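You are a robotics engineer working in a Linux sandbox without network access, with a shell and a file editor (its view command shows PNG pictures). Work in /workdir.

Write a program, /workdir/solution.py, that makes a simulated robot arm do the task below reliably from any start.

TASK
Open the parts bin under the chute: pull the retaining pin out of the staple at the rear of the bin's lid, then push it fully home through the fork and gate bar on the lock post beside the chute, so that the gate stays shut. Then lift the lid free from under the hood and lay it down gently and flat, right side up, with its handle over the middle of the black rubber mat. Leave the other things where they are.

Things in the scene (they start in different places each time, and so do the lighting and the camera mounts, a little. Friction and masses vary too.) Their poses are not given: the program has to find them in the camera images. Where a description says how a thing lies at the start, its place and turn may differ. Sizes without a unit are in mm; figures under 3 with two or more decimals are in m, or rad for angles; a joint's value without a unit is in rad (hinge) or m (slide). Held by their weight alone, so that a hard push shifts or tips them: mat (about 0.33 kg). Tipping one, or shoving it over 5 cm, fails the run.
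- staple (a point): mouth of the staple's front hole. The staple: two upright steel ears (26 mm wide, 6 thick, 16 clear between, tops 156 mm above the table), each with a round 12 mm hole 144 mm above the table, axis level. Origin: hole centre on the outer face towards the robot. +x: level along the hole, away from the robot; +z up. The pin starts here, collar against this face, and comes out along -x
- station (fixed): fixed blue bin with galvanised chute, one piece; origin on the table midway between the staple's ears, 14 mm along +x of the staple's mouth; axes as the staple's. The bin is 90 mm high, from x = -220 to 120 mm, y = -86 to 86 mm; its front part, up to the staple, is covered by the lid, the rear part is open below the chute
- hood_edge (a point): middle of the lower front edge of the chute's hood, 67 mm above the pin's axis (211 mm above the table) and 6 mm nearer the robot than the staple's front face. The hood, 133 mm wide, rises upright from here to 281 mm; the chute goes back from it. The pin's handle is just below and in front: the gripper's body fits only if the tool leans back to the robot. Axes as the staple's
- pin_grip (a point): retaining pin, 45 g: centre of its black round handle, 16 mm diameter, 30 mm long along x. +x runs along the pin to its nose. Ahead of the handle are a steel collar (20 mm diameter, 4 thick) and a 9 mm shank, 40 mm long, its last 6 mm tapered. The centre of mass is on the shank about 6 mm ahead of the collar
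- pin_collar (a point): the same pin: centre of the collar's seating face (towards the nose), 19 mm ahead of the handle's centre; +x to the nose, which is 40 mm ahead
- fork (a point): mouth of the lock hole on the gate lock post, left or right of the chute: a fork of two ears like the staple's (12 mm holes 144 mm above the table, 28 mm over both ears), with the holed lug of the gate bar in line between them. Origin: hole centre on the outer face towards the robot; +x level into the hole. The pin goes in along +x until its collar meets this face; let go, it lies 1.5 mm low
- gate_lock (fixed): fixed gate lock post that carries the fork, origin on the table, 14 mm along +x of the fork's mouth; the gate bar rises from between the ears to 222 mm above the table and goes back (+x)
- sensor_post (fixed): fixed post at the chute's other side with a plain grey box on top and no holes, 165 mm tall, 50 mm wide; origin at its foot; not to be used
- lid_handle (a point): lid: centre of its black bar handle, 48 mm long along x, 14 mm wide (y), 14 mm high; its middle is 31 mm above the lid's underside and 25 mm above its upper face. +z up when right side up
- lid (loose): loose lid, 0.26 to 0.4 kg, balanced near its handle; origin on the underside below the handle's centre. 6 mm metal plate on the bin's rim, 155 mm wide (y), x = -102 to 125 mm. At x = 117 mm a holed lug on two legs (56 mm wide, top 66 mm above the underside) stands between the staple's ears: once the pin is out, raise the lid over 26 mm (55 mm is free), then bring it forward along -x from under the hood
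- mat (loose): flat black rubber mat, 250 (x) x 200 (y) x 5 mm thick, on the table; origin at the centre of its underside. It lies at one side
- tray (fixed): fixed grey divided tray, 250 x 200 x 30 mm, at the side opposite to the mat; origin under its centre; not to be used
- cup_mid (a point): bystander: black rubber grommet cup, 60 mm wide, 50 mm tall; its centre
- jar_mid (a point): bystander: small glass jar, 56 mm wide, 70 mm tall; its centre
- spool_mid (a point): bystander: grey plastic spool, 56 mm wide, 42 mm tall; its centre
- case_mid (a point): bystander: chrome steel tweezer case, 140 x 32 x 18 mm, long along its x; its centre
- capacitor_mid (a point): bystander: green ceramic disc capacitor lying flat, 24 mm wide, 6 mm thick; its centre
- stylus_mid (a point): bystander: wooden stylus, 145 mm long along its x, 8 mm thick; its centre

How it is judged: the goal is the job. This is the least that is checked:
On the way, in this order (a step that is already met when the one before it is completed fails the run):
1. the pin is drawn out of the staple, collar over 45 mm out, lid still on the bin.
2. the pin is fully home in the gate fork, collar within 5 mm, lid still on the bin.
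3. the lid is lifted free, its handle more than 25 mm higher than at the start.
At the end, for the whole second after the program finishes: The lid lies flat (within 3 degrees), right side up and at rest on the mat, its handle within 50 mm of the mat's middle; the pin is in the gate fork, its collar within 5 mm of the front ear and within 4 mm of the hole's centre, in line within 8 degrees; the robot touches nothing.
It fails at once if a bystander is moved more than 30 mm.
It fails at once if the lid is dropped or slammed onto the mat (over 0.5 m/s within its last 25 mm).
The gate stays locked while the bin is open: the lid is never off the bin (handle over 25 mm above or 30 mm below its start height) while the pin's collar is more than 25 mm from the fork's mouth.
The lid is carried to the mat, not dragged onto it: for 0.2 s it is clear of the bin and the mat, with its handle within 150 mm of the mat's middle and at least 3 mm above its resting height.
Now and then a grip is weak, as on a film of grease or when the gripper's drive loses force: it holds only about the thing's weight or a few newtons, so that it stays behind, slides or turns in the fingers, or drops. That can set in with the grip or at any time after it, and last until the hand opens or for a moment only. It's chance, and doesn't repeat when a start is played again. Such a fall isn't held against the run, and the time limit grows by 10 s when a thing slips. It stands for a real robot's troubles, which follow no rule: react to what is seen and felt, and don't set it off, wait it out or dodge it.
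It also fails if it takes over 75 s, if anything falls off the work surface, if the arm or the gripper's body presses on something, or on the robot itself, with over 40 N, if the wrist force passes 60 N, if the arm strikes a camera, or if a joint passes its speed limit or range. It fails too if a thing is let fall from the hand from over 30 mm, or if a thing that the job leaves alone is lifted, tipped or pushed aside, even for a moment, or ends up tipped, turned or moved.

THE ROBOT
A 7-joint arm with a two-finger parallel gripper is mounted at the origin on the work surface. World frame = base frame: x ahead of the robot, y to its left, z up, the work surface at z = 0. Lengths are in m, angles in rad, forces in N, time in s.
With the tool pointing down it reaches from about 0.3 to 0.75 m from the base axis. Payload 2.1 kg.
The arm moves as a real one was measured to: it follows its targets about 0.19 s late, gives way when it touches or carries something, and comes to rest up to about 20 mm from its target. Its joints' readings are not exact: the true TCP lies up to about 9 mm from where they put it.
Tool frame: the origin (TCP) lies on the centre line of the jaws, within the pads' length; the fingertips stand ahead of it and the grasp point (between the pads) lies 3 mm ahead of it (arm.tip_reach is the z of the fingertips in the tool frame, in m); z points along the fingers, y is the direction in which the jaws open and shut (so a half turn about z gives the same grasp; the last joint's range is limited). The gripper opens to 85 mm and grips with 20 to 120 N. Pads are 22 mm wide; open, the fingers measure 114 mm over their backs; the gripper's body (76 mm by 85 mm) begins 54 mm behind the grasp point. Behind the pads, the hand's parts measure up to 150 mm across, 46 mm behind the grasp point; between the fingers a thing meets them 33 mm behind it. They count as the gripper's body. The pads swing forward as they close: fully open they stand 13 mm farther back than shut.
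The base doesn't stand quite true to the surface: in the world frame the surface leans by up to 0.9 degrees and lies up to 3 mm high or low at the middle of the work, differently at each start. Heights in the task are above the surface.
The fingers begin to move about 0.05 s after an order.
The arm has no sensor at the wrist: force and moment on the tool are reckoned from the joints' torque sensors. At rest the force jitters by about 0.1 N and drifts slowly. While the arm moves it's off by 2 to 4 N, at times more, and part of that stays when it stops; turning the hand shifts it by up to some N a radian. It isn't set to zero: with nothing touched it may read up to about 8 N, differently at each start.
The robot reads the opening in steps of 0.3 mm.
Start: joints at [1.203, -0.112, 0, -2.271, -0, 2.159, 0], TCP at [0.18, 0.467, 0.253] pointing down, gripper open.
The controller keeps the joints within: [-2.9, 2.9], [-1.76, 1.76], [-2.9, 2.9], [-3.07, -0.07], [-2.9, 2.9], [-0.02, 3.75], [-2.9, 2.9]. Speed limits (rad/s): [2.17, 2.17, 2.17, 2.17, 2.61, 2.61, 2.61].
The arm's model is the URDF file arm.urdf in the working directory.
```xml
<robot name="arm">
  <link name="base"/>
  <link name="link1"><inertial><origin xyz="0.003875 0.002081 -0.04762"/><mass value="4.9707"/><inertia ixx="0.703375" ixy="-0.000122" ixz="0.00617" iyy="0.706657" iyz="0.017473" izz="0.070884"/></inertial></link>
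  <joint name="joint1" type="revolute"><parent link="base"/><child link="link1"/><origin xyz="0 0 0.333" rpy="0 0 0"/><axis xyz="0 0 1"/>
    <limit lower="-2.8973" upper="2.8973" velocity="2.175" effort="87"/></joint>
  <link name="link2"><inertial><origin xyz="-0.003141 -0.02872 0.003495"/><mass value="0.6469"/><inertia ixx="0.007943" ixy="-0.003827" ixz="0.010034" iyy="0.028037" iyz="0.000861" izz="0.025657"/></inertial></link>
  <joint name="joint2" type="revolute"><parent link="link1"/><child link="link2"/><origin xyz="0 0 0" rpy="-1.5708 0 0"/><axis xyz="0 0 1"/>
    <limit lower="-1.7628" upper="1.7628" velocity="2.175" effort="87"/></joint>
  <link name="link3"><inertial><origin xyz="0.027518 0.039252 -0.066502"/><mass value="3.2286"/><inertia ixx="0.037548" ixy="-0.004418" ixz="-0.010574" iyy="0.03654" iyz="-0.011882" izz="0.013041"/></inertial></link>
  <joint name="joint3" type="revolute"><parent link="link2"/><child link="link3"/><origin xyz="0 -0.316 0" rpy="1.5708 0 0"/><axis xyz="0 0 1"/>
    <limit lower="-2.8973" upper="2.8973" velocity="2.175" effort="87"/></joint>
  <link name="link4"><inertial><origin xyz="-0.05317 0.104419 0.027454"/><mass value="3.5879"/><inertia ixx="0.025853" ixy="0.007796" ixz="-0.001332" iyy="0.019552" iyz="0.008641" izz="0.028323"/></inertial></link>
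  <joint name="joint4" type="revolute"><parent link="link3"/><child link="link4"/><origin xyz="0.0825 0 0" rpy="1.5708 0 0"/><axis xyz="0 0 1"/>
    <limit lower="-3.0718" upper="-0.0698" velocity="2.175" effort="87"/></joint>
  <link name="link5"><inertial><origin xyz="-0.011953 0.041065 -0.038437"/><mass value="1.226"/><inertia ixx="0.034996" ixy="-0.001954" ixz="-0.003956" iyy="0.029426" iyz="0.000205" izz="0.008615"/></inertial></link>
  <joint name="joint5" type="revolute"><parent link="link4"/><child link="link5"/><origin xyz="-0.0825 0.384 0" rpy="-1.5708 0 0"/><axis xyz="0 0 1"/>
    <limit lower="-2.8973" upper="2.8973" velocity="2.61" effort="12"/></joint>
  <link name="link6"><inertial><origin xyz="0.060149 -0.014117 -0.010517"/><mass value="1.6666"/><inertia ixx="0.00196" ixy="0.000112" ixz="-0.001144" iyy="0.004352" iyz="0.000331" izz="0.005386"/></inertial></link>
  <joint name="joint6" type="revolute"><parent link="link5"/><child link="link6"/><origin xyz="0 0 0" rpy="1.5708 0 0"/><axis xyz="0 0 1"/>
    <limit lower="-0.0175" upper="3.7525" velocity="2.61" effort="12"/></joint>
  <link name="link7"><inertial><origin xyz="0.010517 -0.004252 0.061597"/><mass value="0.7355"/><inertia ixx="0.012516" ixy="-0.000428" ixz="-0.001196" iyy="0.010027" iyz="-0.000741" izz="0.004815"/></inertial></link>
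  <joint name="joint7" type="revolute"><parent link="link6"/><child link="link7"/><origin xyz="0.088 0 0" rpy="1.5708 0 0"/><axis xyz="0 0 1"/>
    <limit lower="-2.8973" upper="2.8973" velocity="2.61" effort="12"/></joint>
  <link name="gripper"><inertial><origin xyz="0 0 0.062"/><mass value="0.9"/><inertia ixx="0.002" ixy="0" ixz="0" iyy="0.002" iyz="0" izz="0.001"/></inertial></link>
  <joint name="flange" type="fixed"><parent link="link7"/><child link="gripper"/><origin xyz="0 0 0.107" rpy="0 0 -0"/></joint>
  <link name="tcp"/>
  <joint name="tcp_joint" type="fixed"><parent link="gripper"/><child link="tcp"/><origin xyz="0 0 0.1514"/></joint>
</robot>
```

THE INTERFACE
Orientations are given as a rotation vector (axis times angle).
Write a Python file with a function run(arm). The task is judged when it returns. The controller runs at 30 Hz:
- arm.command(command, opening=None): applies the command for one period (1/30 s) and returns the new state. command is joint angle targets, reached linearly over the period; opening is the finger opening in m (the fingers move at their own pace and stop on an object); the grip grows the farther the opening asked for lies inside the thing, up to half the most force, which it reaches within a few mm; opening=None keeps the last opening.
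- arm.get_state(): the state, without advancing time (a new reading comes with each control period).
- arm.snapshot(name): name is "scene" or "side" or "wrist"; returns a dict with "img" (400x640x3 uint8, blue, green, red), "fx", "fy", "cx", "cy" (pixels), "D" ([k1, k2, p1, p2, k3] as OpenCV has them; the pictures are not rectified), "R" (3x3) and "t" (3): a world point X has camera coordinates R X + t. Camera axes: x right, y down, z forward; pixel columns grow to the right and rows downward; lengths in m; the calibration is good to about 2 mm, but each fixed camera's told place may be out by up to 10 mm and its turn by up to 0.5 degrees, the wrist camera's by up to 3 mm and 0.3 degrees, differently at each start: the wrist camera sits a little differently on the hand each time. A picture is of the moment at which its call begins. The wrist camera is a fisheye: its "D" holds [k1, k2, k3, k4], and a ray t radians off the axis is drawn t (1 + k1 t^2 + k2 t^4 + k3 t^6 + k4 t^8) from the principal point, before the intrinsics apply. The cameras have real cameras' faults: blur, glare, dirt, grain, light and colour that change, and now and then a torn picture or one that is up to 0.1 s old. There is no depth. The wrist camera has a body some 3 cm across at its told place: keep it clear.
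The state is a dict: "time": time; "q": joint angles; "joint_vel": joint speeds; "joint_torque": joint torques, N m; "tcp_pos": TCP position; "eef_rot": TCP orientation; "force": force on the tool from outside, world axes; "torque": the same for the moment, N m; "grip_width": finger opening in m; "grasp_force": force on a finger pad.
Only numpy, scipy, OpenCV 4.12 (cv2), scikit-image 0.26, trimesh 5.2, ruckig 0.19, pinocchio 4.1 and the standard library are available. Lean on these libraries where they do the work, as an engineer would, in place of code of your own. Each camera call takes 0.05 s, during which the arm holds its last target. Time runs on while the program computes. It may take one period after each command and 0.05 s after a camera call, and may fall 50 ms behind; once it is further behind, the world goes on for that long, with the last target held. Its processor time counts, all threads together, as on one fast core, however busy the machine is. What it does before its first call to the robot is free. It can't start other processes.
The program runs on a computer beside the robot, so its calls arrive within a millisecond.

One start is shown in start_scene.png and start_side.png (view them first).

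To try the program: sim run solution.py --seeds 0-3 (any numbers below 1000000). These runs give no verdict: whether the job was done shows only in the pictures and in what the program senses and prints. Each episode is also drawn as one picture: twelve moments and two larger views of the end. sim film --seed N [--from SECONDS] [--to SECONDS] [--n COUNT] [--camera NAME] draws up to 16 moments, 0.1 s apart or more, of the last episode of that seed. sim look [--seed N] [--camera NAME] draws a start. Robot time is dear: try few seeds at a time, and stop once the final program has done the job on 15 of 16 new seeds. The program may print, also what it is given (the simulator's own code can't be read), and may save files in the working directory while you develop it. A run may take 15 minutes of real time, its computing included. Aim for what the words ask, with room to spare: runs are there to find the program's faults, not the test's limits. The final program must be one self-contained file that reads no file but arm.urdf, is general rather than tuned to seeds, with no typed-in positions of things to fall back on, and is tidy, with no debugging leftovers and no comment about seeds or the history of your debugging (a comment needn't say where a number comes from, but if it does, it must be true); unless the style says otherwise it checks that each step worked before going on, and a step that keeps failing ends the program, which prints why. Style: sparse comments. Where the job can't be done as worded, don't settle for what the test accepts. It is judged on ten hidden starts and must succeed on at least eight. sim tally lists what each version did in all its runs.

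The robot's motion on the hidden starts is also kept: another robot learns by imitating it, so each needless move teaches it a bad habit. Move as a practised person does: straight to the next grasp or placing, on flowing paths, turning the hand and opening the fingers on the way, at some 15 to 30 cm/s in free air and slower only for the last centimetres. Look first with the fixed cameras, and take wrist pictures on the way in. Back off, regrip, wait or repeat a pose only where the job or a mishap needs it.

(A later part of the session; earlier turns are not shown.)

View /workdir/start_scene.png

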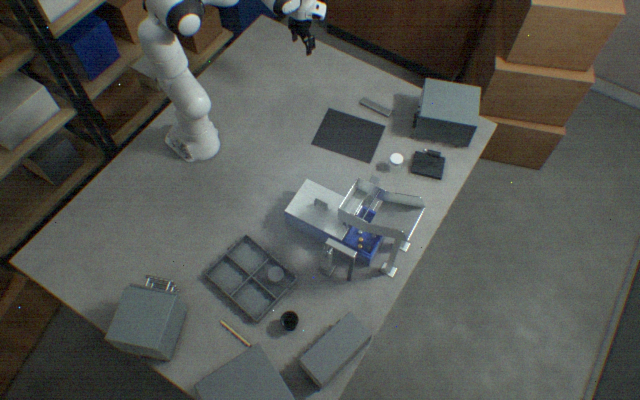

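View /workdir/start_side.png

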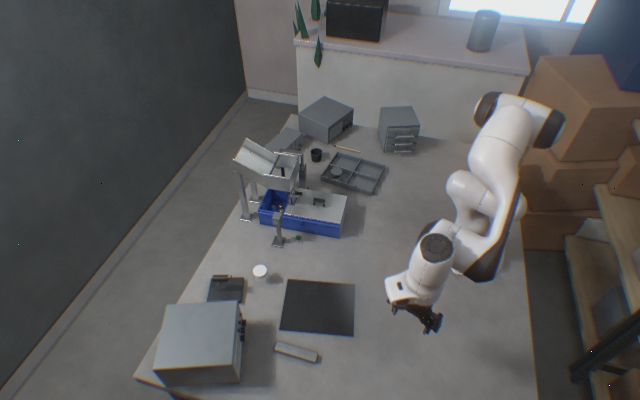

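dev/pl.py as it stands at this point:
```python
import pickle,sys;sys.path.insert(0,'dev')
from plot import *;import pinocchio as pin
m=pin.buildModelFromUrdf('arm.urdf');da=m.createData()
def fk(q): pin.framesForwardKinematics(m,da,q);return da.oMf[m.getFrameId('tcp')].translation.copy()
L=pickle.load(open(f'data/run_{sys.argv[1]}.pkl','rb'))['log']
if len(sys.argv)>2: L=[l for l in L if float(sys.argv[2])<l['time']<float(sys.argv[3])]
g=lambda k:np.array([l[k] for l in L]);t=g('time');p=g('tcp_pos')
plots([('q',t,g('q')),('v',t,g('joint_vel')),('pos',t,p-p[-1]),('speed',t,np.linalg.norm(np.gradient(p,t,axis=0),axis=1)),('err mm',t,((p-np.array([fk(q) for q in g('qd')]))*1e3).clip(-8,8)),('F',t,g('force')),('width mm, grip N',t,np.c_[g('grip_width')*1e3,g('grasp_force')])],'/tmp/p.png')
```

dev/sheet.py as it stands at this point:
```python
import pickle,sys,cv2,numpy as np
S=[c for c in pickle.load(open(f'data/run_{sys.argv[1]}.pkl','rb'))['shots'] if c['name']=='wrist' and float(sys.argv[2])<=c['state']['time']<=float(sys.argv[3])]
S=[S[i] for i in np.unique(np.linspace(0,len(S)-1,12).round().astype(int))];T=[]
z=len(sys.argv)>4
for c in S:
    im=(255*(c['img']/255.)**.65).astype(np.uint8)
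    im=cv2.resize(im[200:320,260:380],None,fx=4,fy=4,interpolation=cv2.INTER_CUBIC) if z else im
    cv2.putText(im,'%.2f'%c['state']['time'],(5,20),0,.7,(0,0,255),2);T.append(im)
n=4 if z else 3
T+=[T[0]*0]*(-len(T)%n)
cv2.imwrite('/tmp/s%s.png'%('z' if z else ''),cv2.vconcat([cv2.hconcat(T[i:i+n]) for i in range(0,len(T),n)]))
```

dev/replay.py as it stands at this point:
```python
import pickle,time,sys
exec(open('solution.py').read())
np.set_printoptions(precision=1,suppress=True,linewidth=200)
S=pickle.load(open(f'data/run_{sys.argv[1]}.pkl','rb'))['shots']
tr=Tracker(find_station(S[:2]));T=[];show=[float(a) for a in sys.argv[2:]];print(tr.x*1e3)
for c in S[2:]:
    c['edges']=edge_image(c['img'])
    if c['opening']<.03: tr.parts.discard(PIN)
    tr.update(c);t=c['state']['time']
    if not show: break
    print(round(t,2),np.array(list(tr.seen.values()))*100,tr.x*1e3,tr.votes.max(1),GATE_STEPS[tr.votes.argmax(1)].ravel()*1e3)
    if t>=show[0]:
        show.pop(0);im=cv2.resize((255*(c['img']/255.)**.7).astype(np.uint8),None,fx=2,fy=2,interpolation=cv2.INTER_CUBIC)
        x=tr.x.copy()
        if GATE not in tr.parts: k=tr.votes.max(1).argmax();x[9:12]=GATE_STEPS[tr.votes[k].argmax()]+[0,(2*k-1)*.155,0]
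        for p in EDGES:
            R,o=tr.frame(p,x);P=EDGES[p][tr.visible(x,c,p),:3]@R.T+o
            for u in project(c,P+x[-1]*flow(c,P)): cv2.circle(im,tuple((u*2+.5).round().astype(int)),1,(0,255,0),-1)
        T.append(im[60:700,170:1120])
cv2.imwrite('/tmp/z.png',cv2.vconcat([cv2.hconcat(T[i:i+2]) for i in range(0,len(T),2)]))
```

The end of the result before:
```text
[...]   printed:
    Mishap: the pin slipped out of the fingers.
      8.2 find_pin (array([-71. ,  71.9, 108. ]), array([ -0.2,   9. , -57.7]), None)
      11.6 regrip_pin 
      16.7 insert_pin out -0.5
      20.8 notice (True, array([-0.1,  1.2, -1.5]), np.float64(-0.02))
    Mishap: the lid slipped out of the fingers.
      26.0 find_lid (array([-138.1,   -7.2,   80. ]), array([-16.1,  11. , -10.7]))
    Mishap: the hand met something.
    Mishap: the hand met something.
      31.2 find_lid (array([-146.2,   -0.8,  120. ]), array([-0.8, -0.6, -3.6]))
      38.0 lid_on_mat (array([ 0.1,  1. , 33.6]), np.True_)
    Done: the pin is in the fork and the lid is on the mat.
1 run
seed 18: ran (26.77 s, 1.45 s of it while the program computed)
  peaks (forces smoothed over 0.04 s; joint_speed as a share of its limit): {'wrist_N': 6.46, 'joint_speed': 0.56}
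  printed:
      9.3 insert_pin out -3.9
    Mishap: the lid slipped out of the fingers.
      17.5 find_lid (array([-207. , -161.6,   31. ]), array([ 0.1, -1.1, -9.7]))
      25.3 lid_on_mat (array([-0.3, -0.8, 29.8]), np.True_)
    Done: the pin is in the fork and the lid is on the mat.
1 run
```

```bash
cd /workdir; python dev/pl.py 16 19 39; python dev/sheet.py 16 20 33; python dev/sheet.py 18 5 10 z
```

View /tmp/p.png

View /tmp/s.png

View /tmp/sz.png

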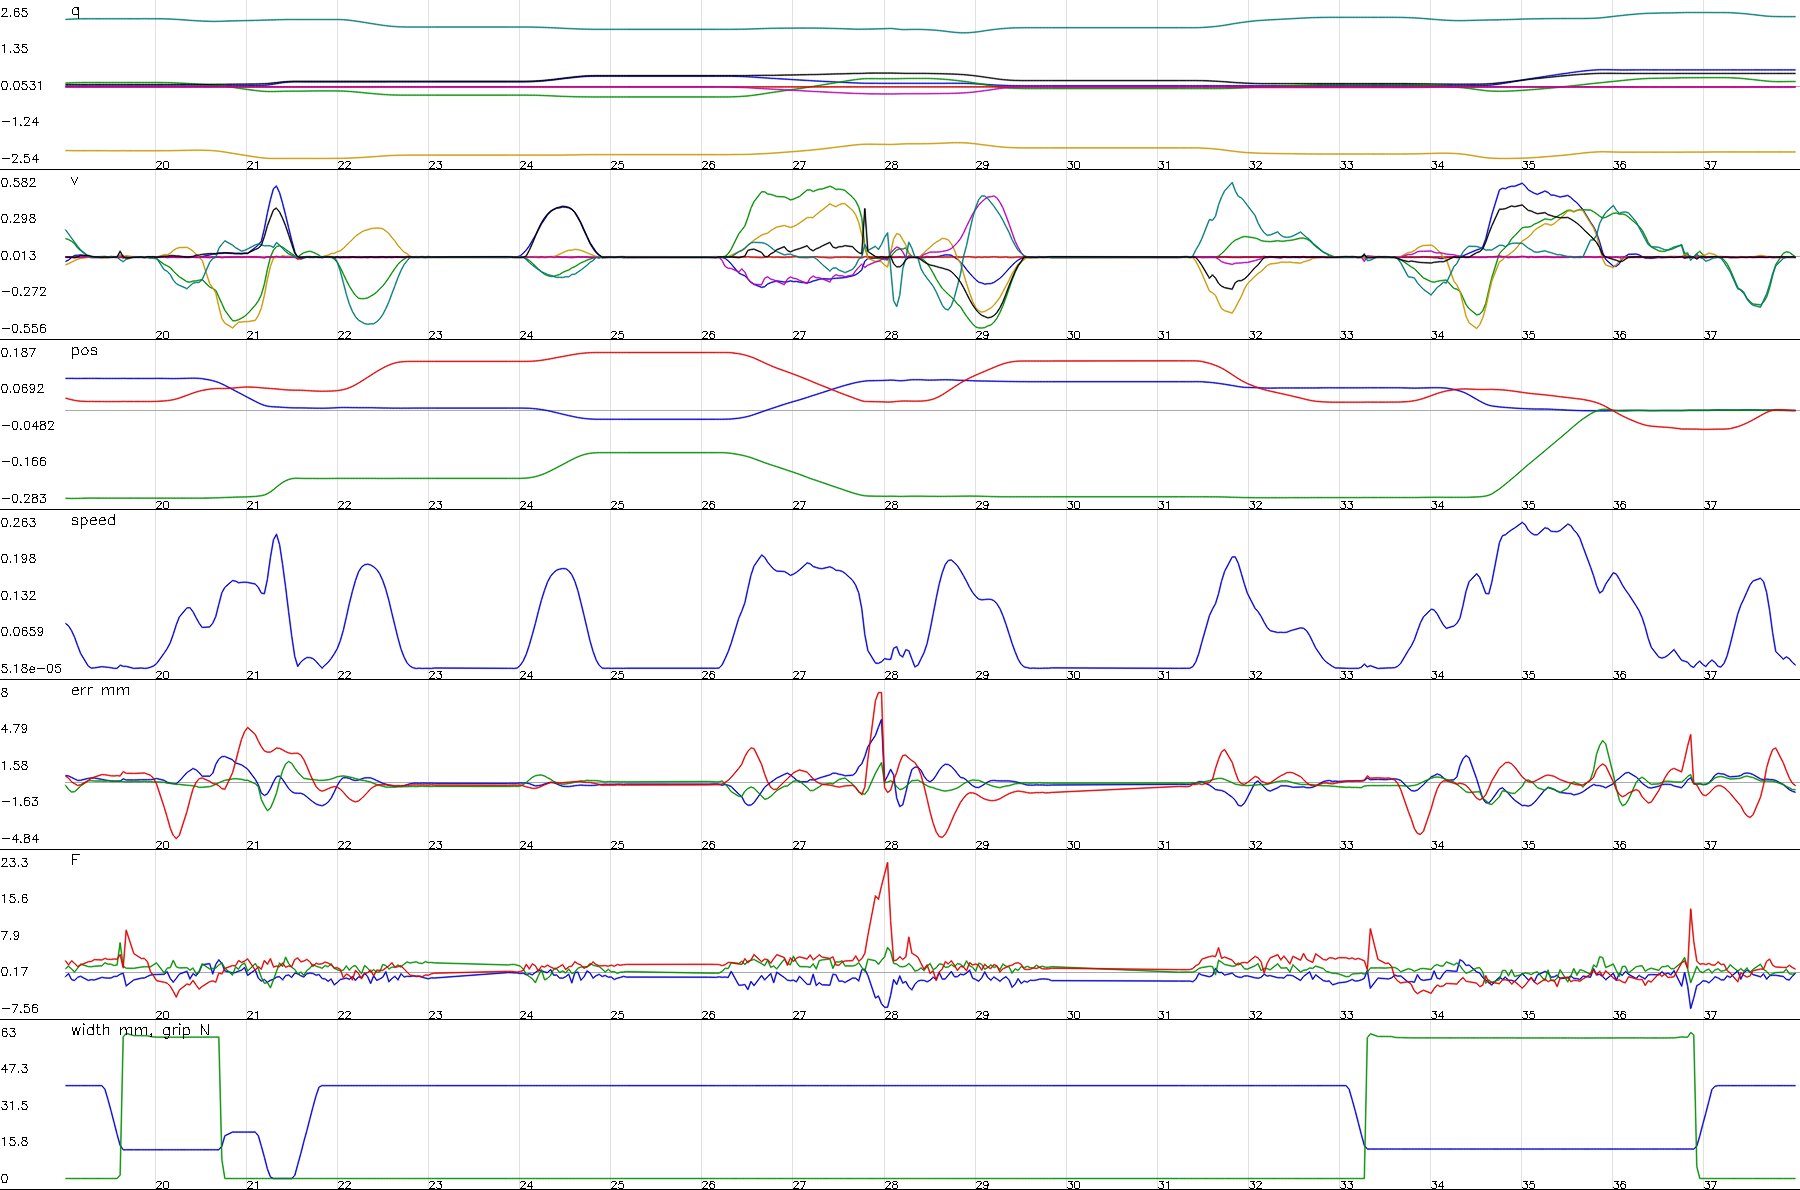

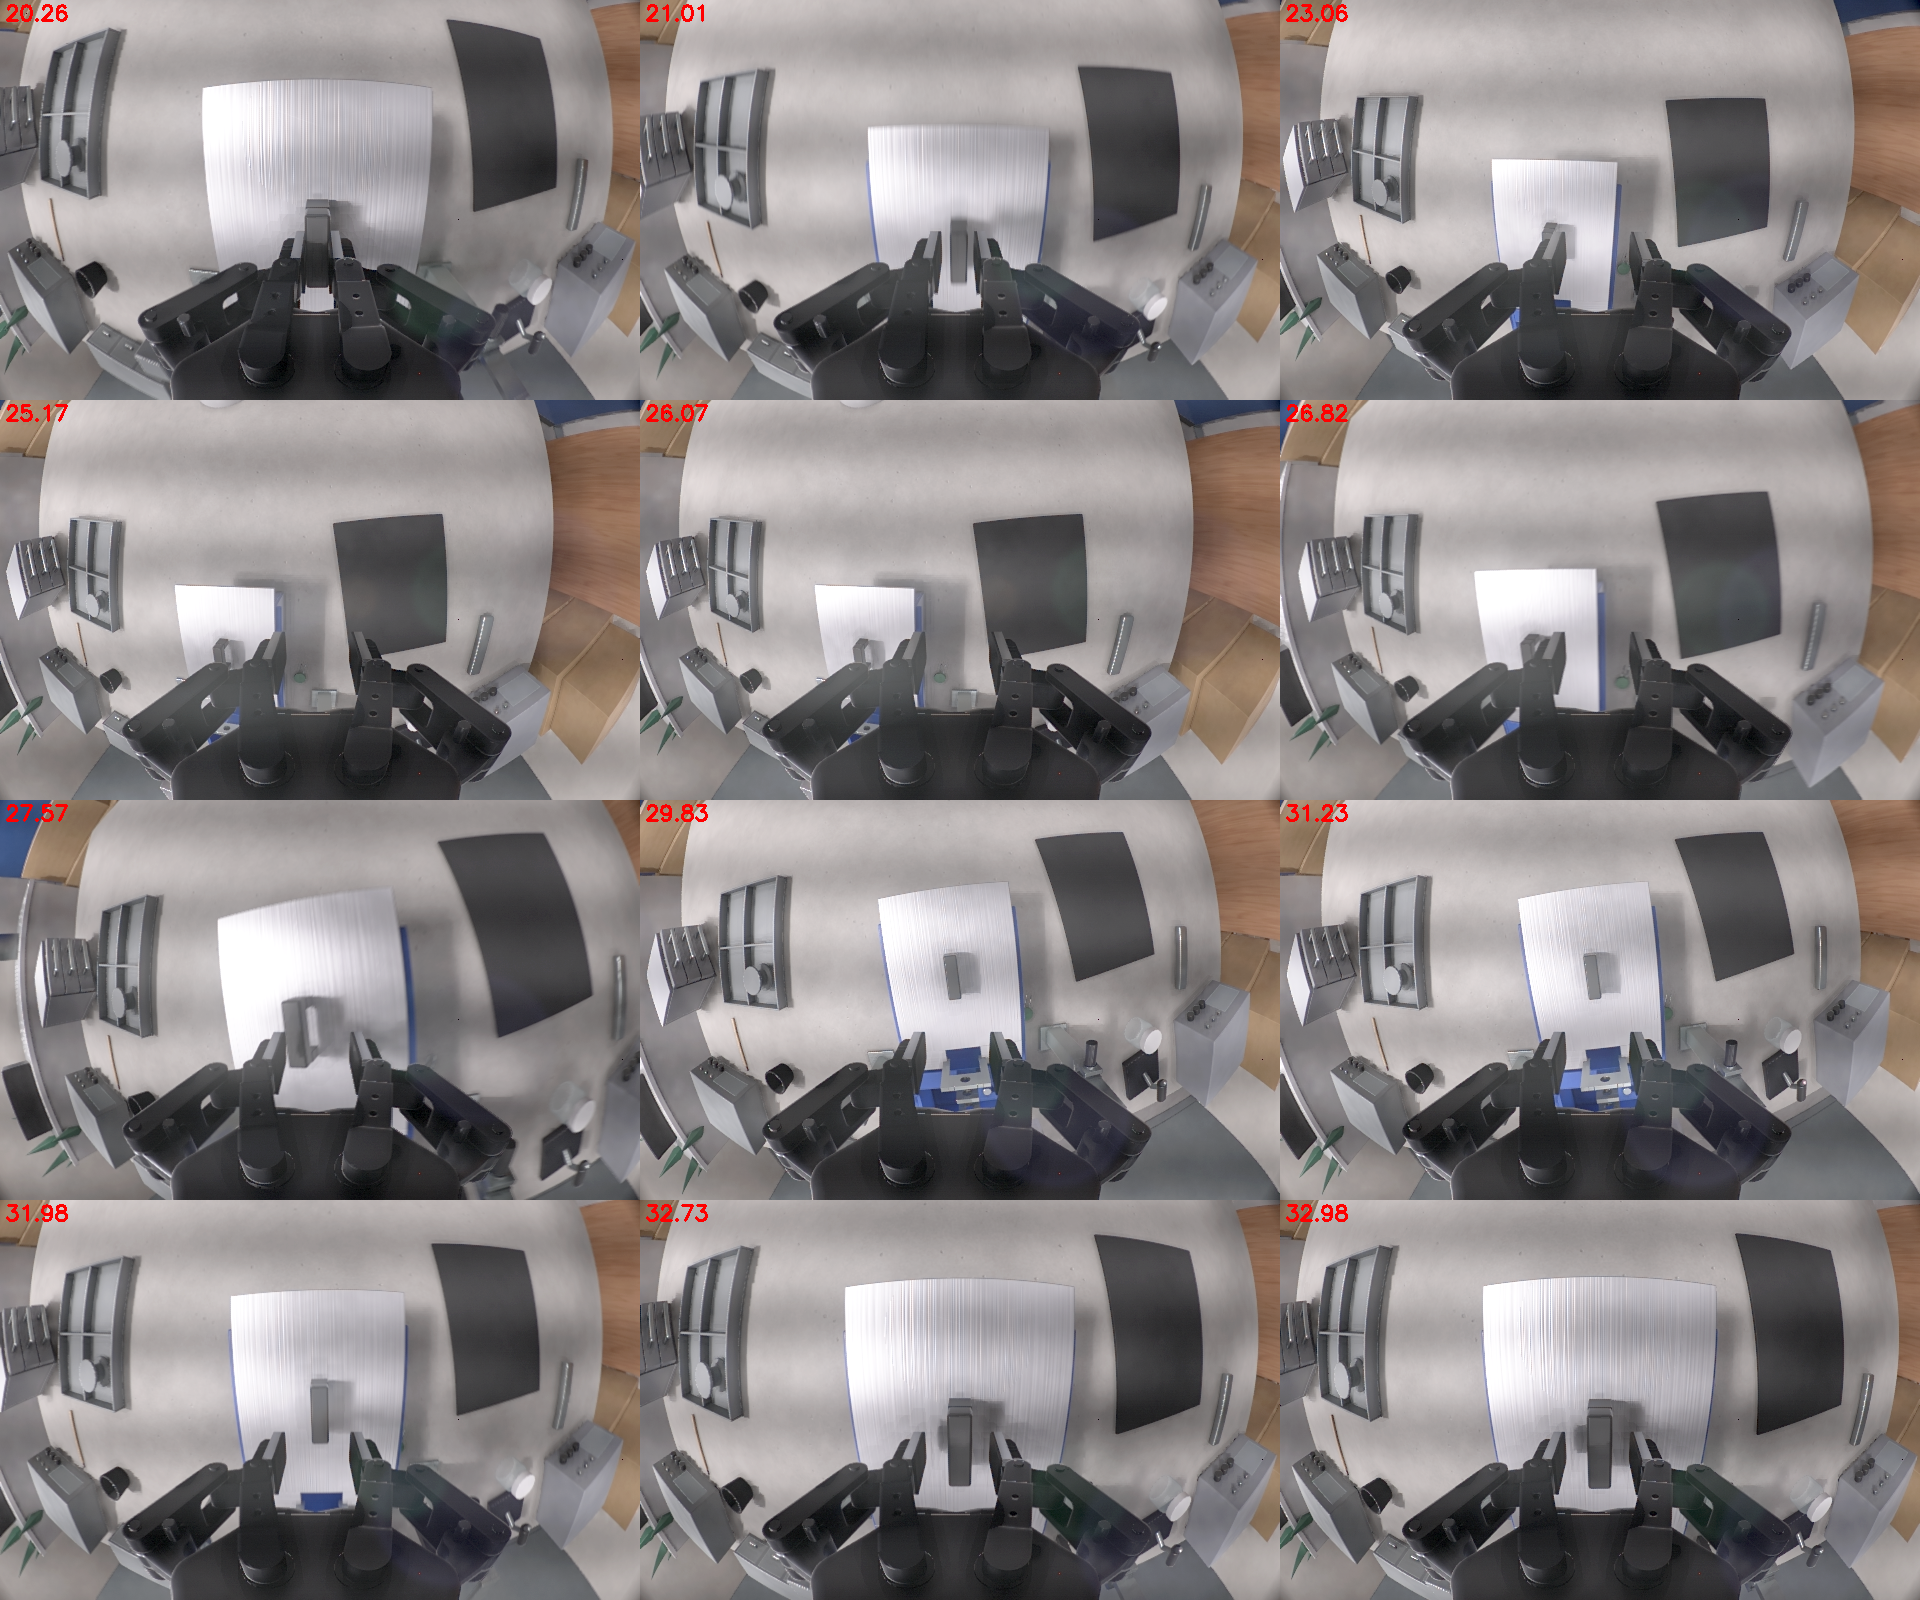

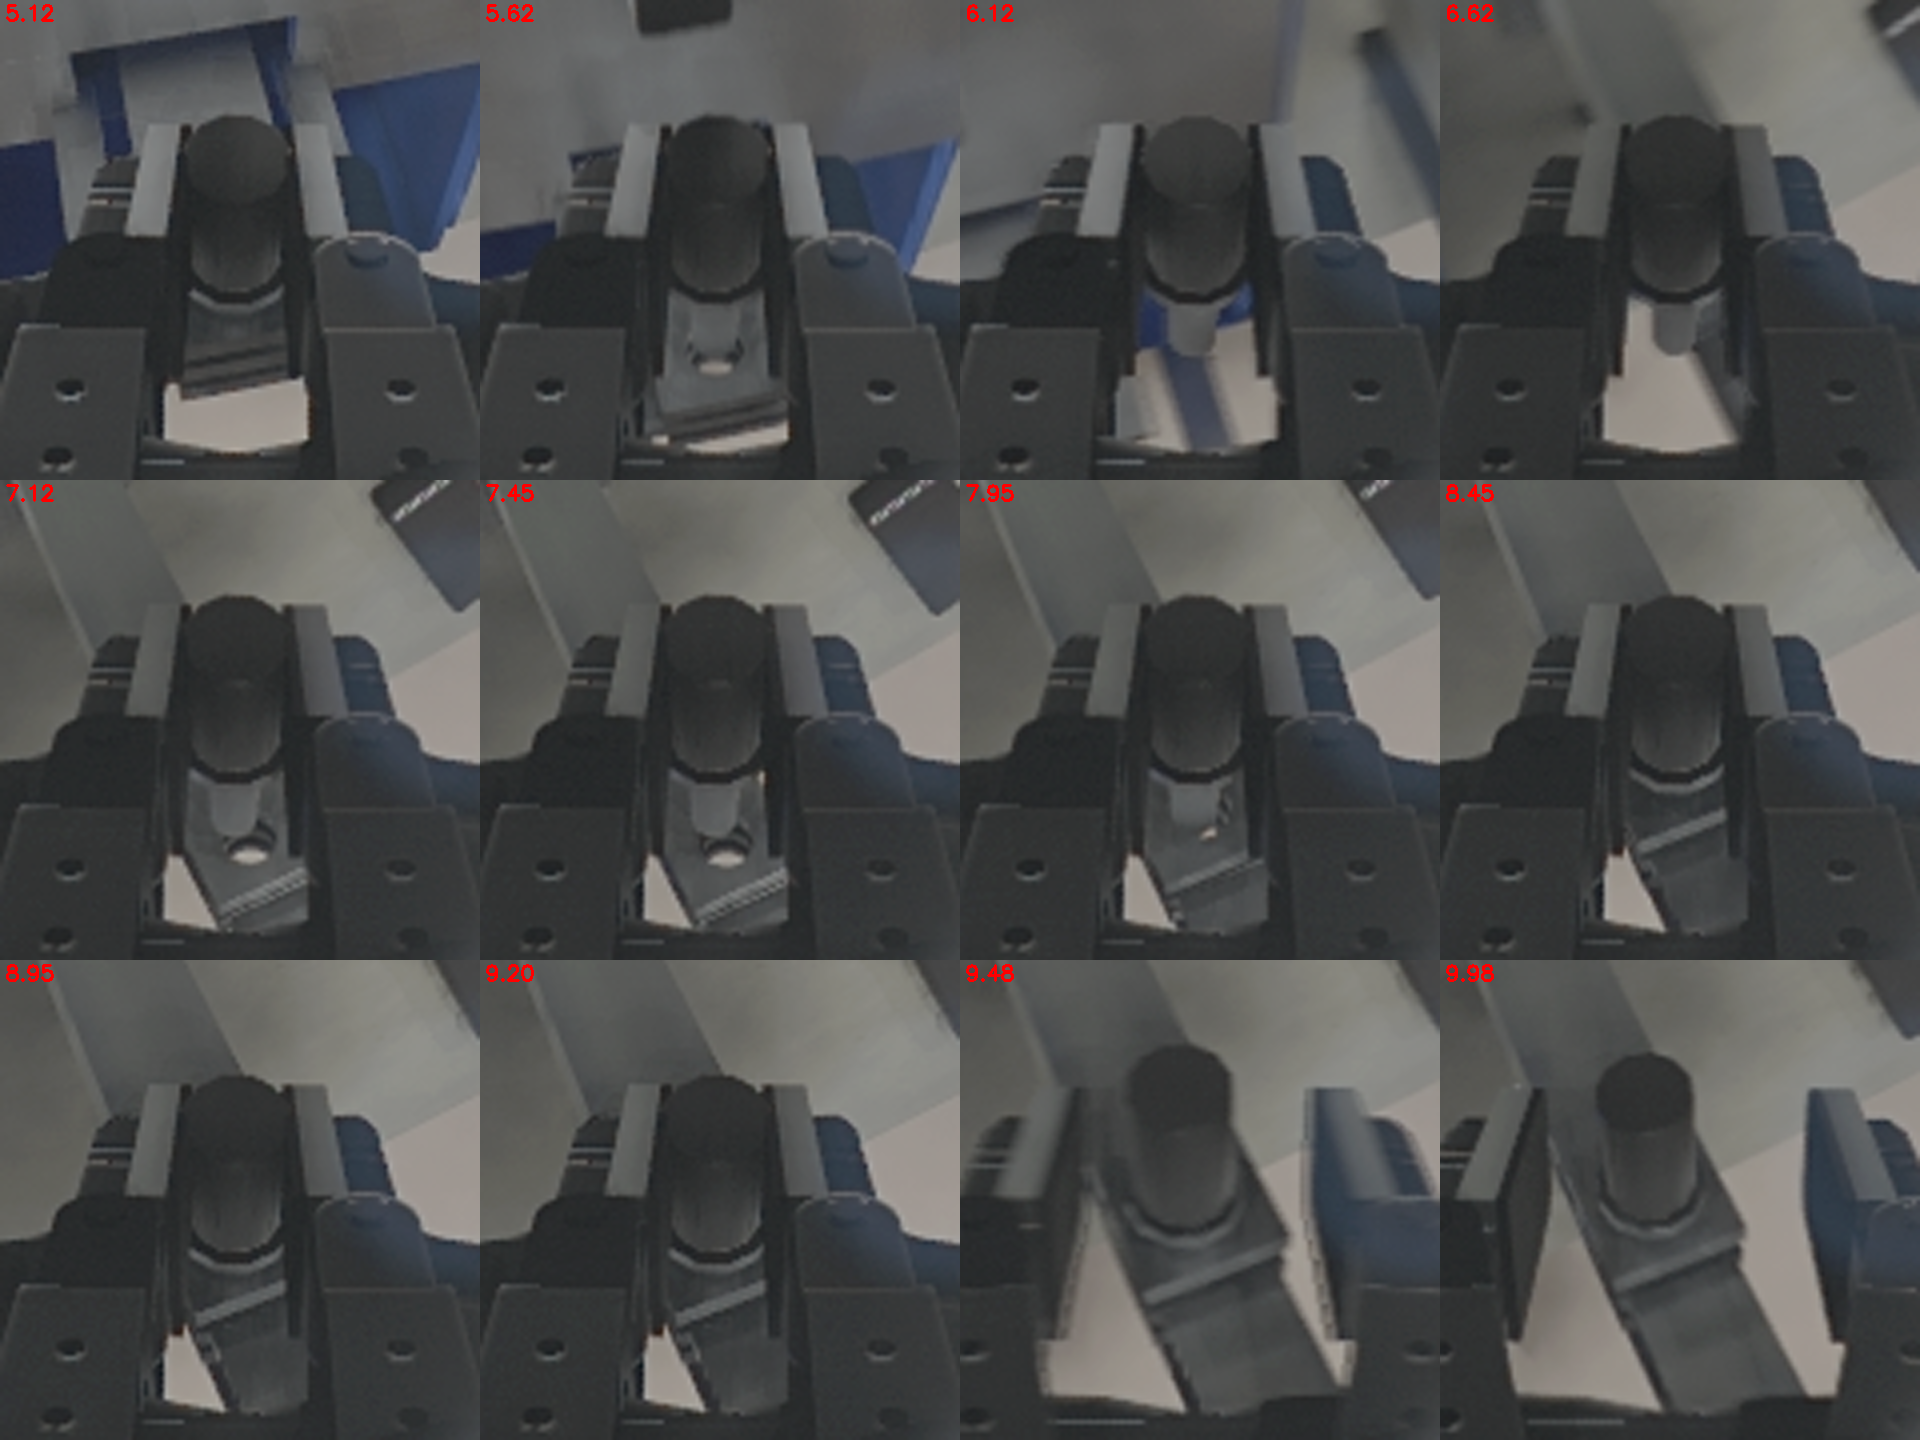

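```bash
cd /workdir; sed -i 's/im\[60:700,170:1120\]/im[60:700,250:1200]/' dev/replay.py; python dev/replay.py 18 3.5 4.1 7.1 9.9 | cut -c1-150
```

View /tmp/z.png

```text
[ 632.    84.5    0.     0.     0.  -172.5    0.     0.     0.     0.     0.     0.     0. ]
2.18 [ 81.   78.3   0.  100. ] [ 632.8   81.8   10.3   -2.6  -12.3 -152.4   -0.2   -0.     0.6    0.     0.     0.    21.6] [3.1 0. ] [  18.   -19.5 -
2.68 [52.9 88.7  0.   0. ] [ 633.3   76.2   10.7   -0.5  -19.4 -160.6   -0.2   -0.1    1.2    0.     0.     0.    10. ] [4.9 2.9] [  6. -21.   0.  -3.
3.18 [50.  95.7  0.  78.6] [ 634.6   72.9   11.2   -0.2  -25.4 -166.8   -0.2   -0.1    1.1    0.     0.     0.     7.1] [ 7.  11.4] [ -18.    18.  -12
3.68 [90.  85.7  0.  78.6] [ 634.6   73.    11.1    2.3  -26.4 -165.8   -0.3   -0.1    1.    -6.   156.5    0.    11.5] [ 7.3 20.5] [  6.  -21.    0. 
4.18 [100.   90.6  82.8  78.6] [ 634.8   73.    10.9    4.4  -26.8 -165.6   -0.4   -0.1    1.2   -5.5  156.4   -6.3   14.6] [ 7.3 20.5] [  6.  -21.   
4.43 [90.  92.2 87.5 85.7] [ 635.1   73.1   10.4    4.9  -27.2 -165.2   -0.5   -0.1    1.2   -5.6  156.2   -6.7   11.4] [ 7.3 20.5] [  6.  -21.    0. 
4.78 [ 12.5 100.   90.6   0. ] [ 635.    73.1   10.4    5.4  -27.8 -165.    -0.6   -0.1    1.3   -5.6  156.2   -6.6   14.3] [ 7.3 20.5] [  6.  -21.   
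4.87 [ 12.5 100.   93.8   0. ] [ 634.9   73.1   10.3    5.6  -28.2 -164.9   -0.6   -0.1    1.3   -5.5  156.1   -6.6   12.5] [ 7.3 20.5] [  6.  -21.   
5.12 [12.5 96.2 93.8  0. ] [ 635.    73.1   10.4    5.8  -28.5 -164.8   -0.6   -0.1    1.4   -5.5  156.1   -6.7    7.5] [ 7.3 20.5] [  6.  -21.    0. 
5.62 [ 0.  93.2 81.7  0. ] [ 635.1   73.5   10.4    5.8  -27.5 -165.1   -0.6   -0.1    1.4   -5.5  156.    -7.     6.4] [ 7.3 20.5] [  6.  -21.    0. 
6.12 [0. 0. 0. 0.] [ 635.1   73.5   10.4    5.8  -27.5 -165.1   -0.6   -0.1    1.4   -5.5  156.    -7.     6.4] [ 7.3 20.5] [  6.  -21.    0.   -6.   
6.62 [93.3 71.1 22.2  0. ] [ 634.6   73.9   11.7    5.2  -26.3 -164.3   -0.5   -0.1    0.6   -5.3  156.    -7.9    7.3] [ 7.3 20.5] [  6.  -21.    0. 
7.12 [100.   86.   77.8   0. ] [ 634.7   74.4   11.     8.2  -26.3 -161.    -0.5   -0.1   -0.1   -5.1  156.2   -9.    17.8] [ 7.3 20.5] [  6.  -21.   
7.45 [100.   86.4  83.3   0. ] [ 634.8   74.7   10.8    9.2  -26.5 -159.5   -0.4   -0.1   -0.7   -4.9  156.3   -9.6    3.9] [ 7.3 20.5] [  6.  -21.   
7.95 [50.  91.8 85.7  0. ] [ 634.8   74.5   10.7    9.5  -26.9 -159.2   -0.5   -0.1   -0.8   -4.9  156.5   -9.8    3.7] [ 7.3 20.5] [  6.  -21.    0. 
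8.45 [75. 86. 80.  0.] [ 634.5   74.2   10.8   10.2  -28.2 -159.7   -0.4   -0.1   -0.7   -4.8  156.6   -9.6    7.8] [ 7.3 20.5] [  6.  -21.    0.   -6
8.95 [100.   91.7  76.9   0. ] [ 634.7   74.    11.    10.3  -28.7 -160.1   -0.4   -0.1   -0.5   -4.8  156.7   -9.4   10.3] [ 7.3 20.5] [  6.  -21.   
9.2 [100.   91.7  76.9   0. ] [ 634.7   73.9   11.    10.5  -29.1 -160.4   -0.4   -0.1   -0.4   -4.7  156.8   -9.2   12.3] [ 7.3 20.5] [  6.  -21.    
9.48 [100.   93.9  72.    0. ] [ 634.7   73.8   10.8   10.4  -29.3 -160.6   -0.3   -0.1   -0.3   -4.7  156.8   -9.     1.2] [ 7.3 20.5] [  6.  -21.   
9.98 [87.5 78.8 68.6  0. ] [ 634.9   74.    10.9   10.6  -29.7 -160.    -0.3   -0.    -0.2   -4.7  156.8   -8.8   -1.6] [ 7.3 20.5] [  6.  -21.    0.
```

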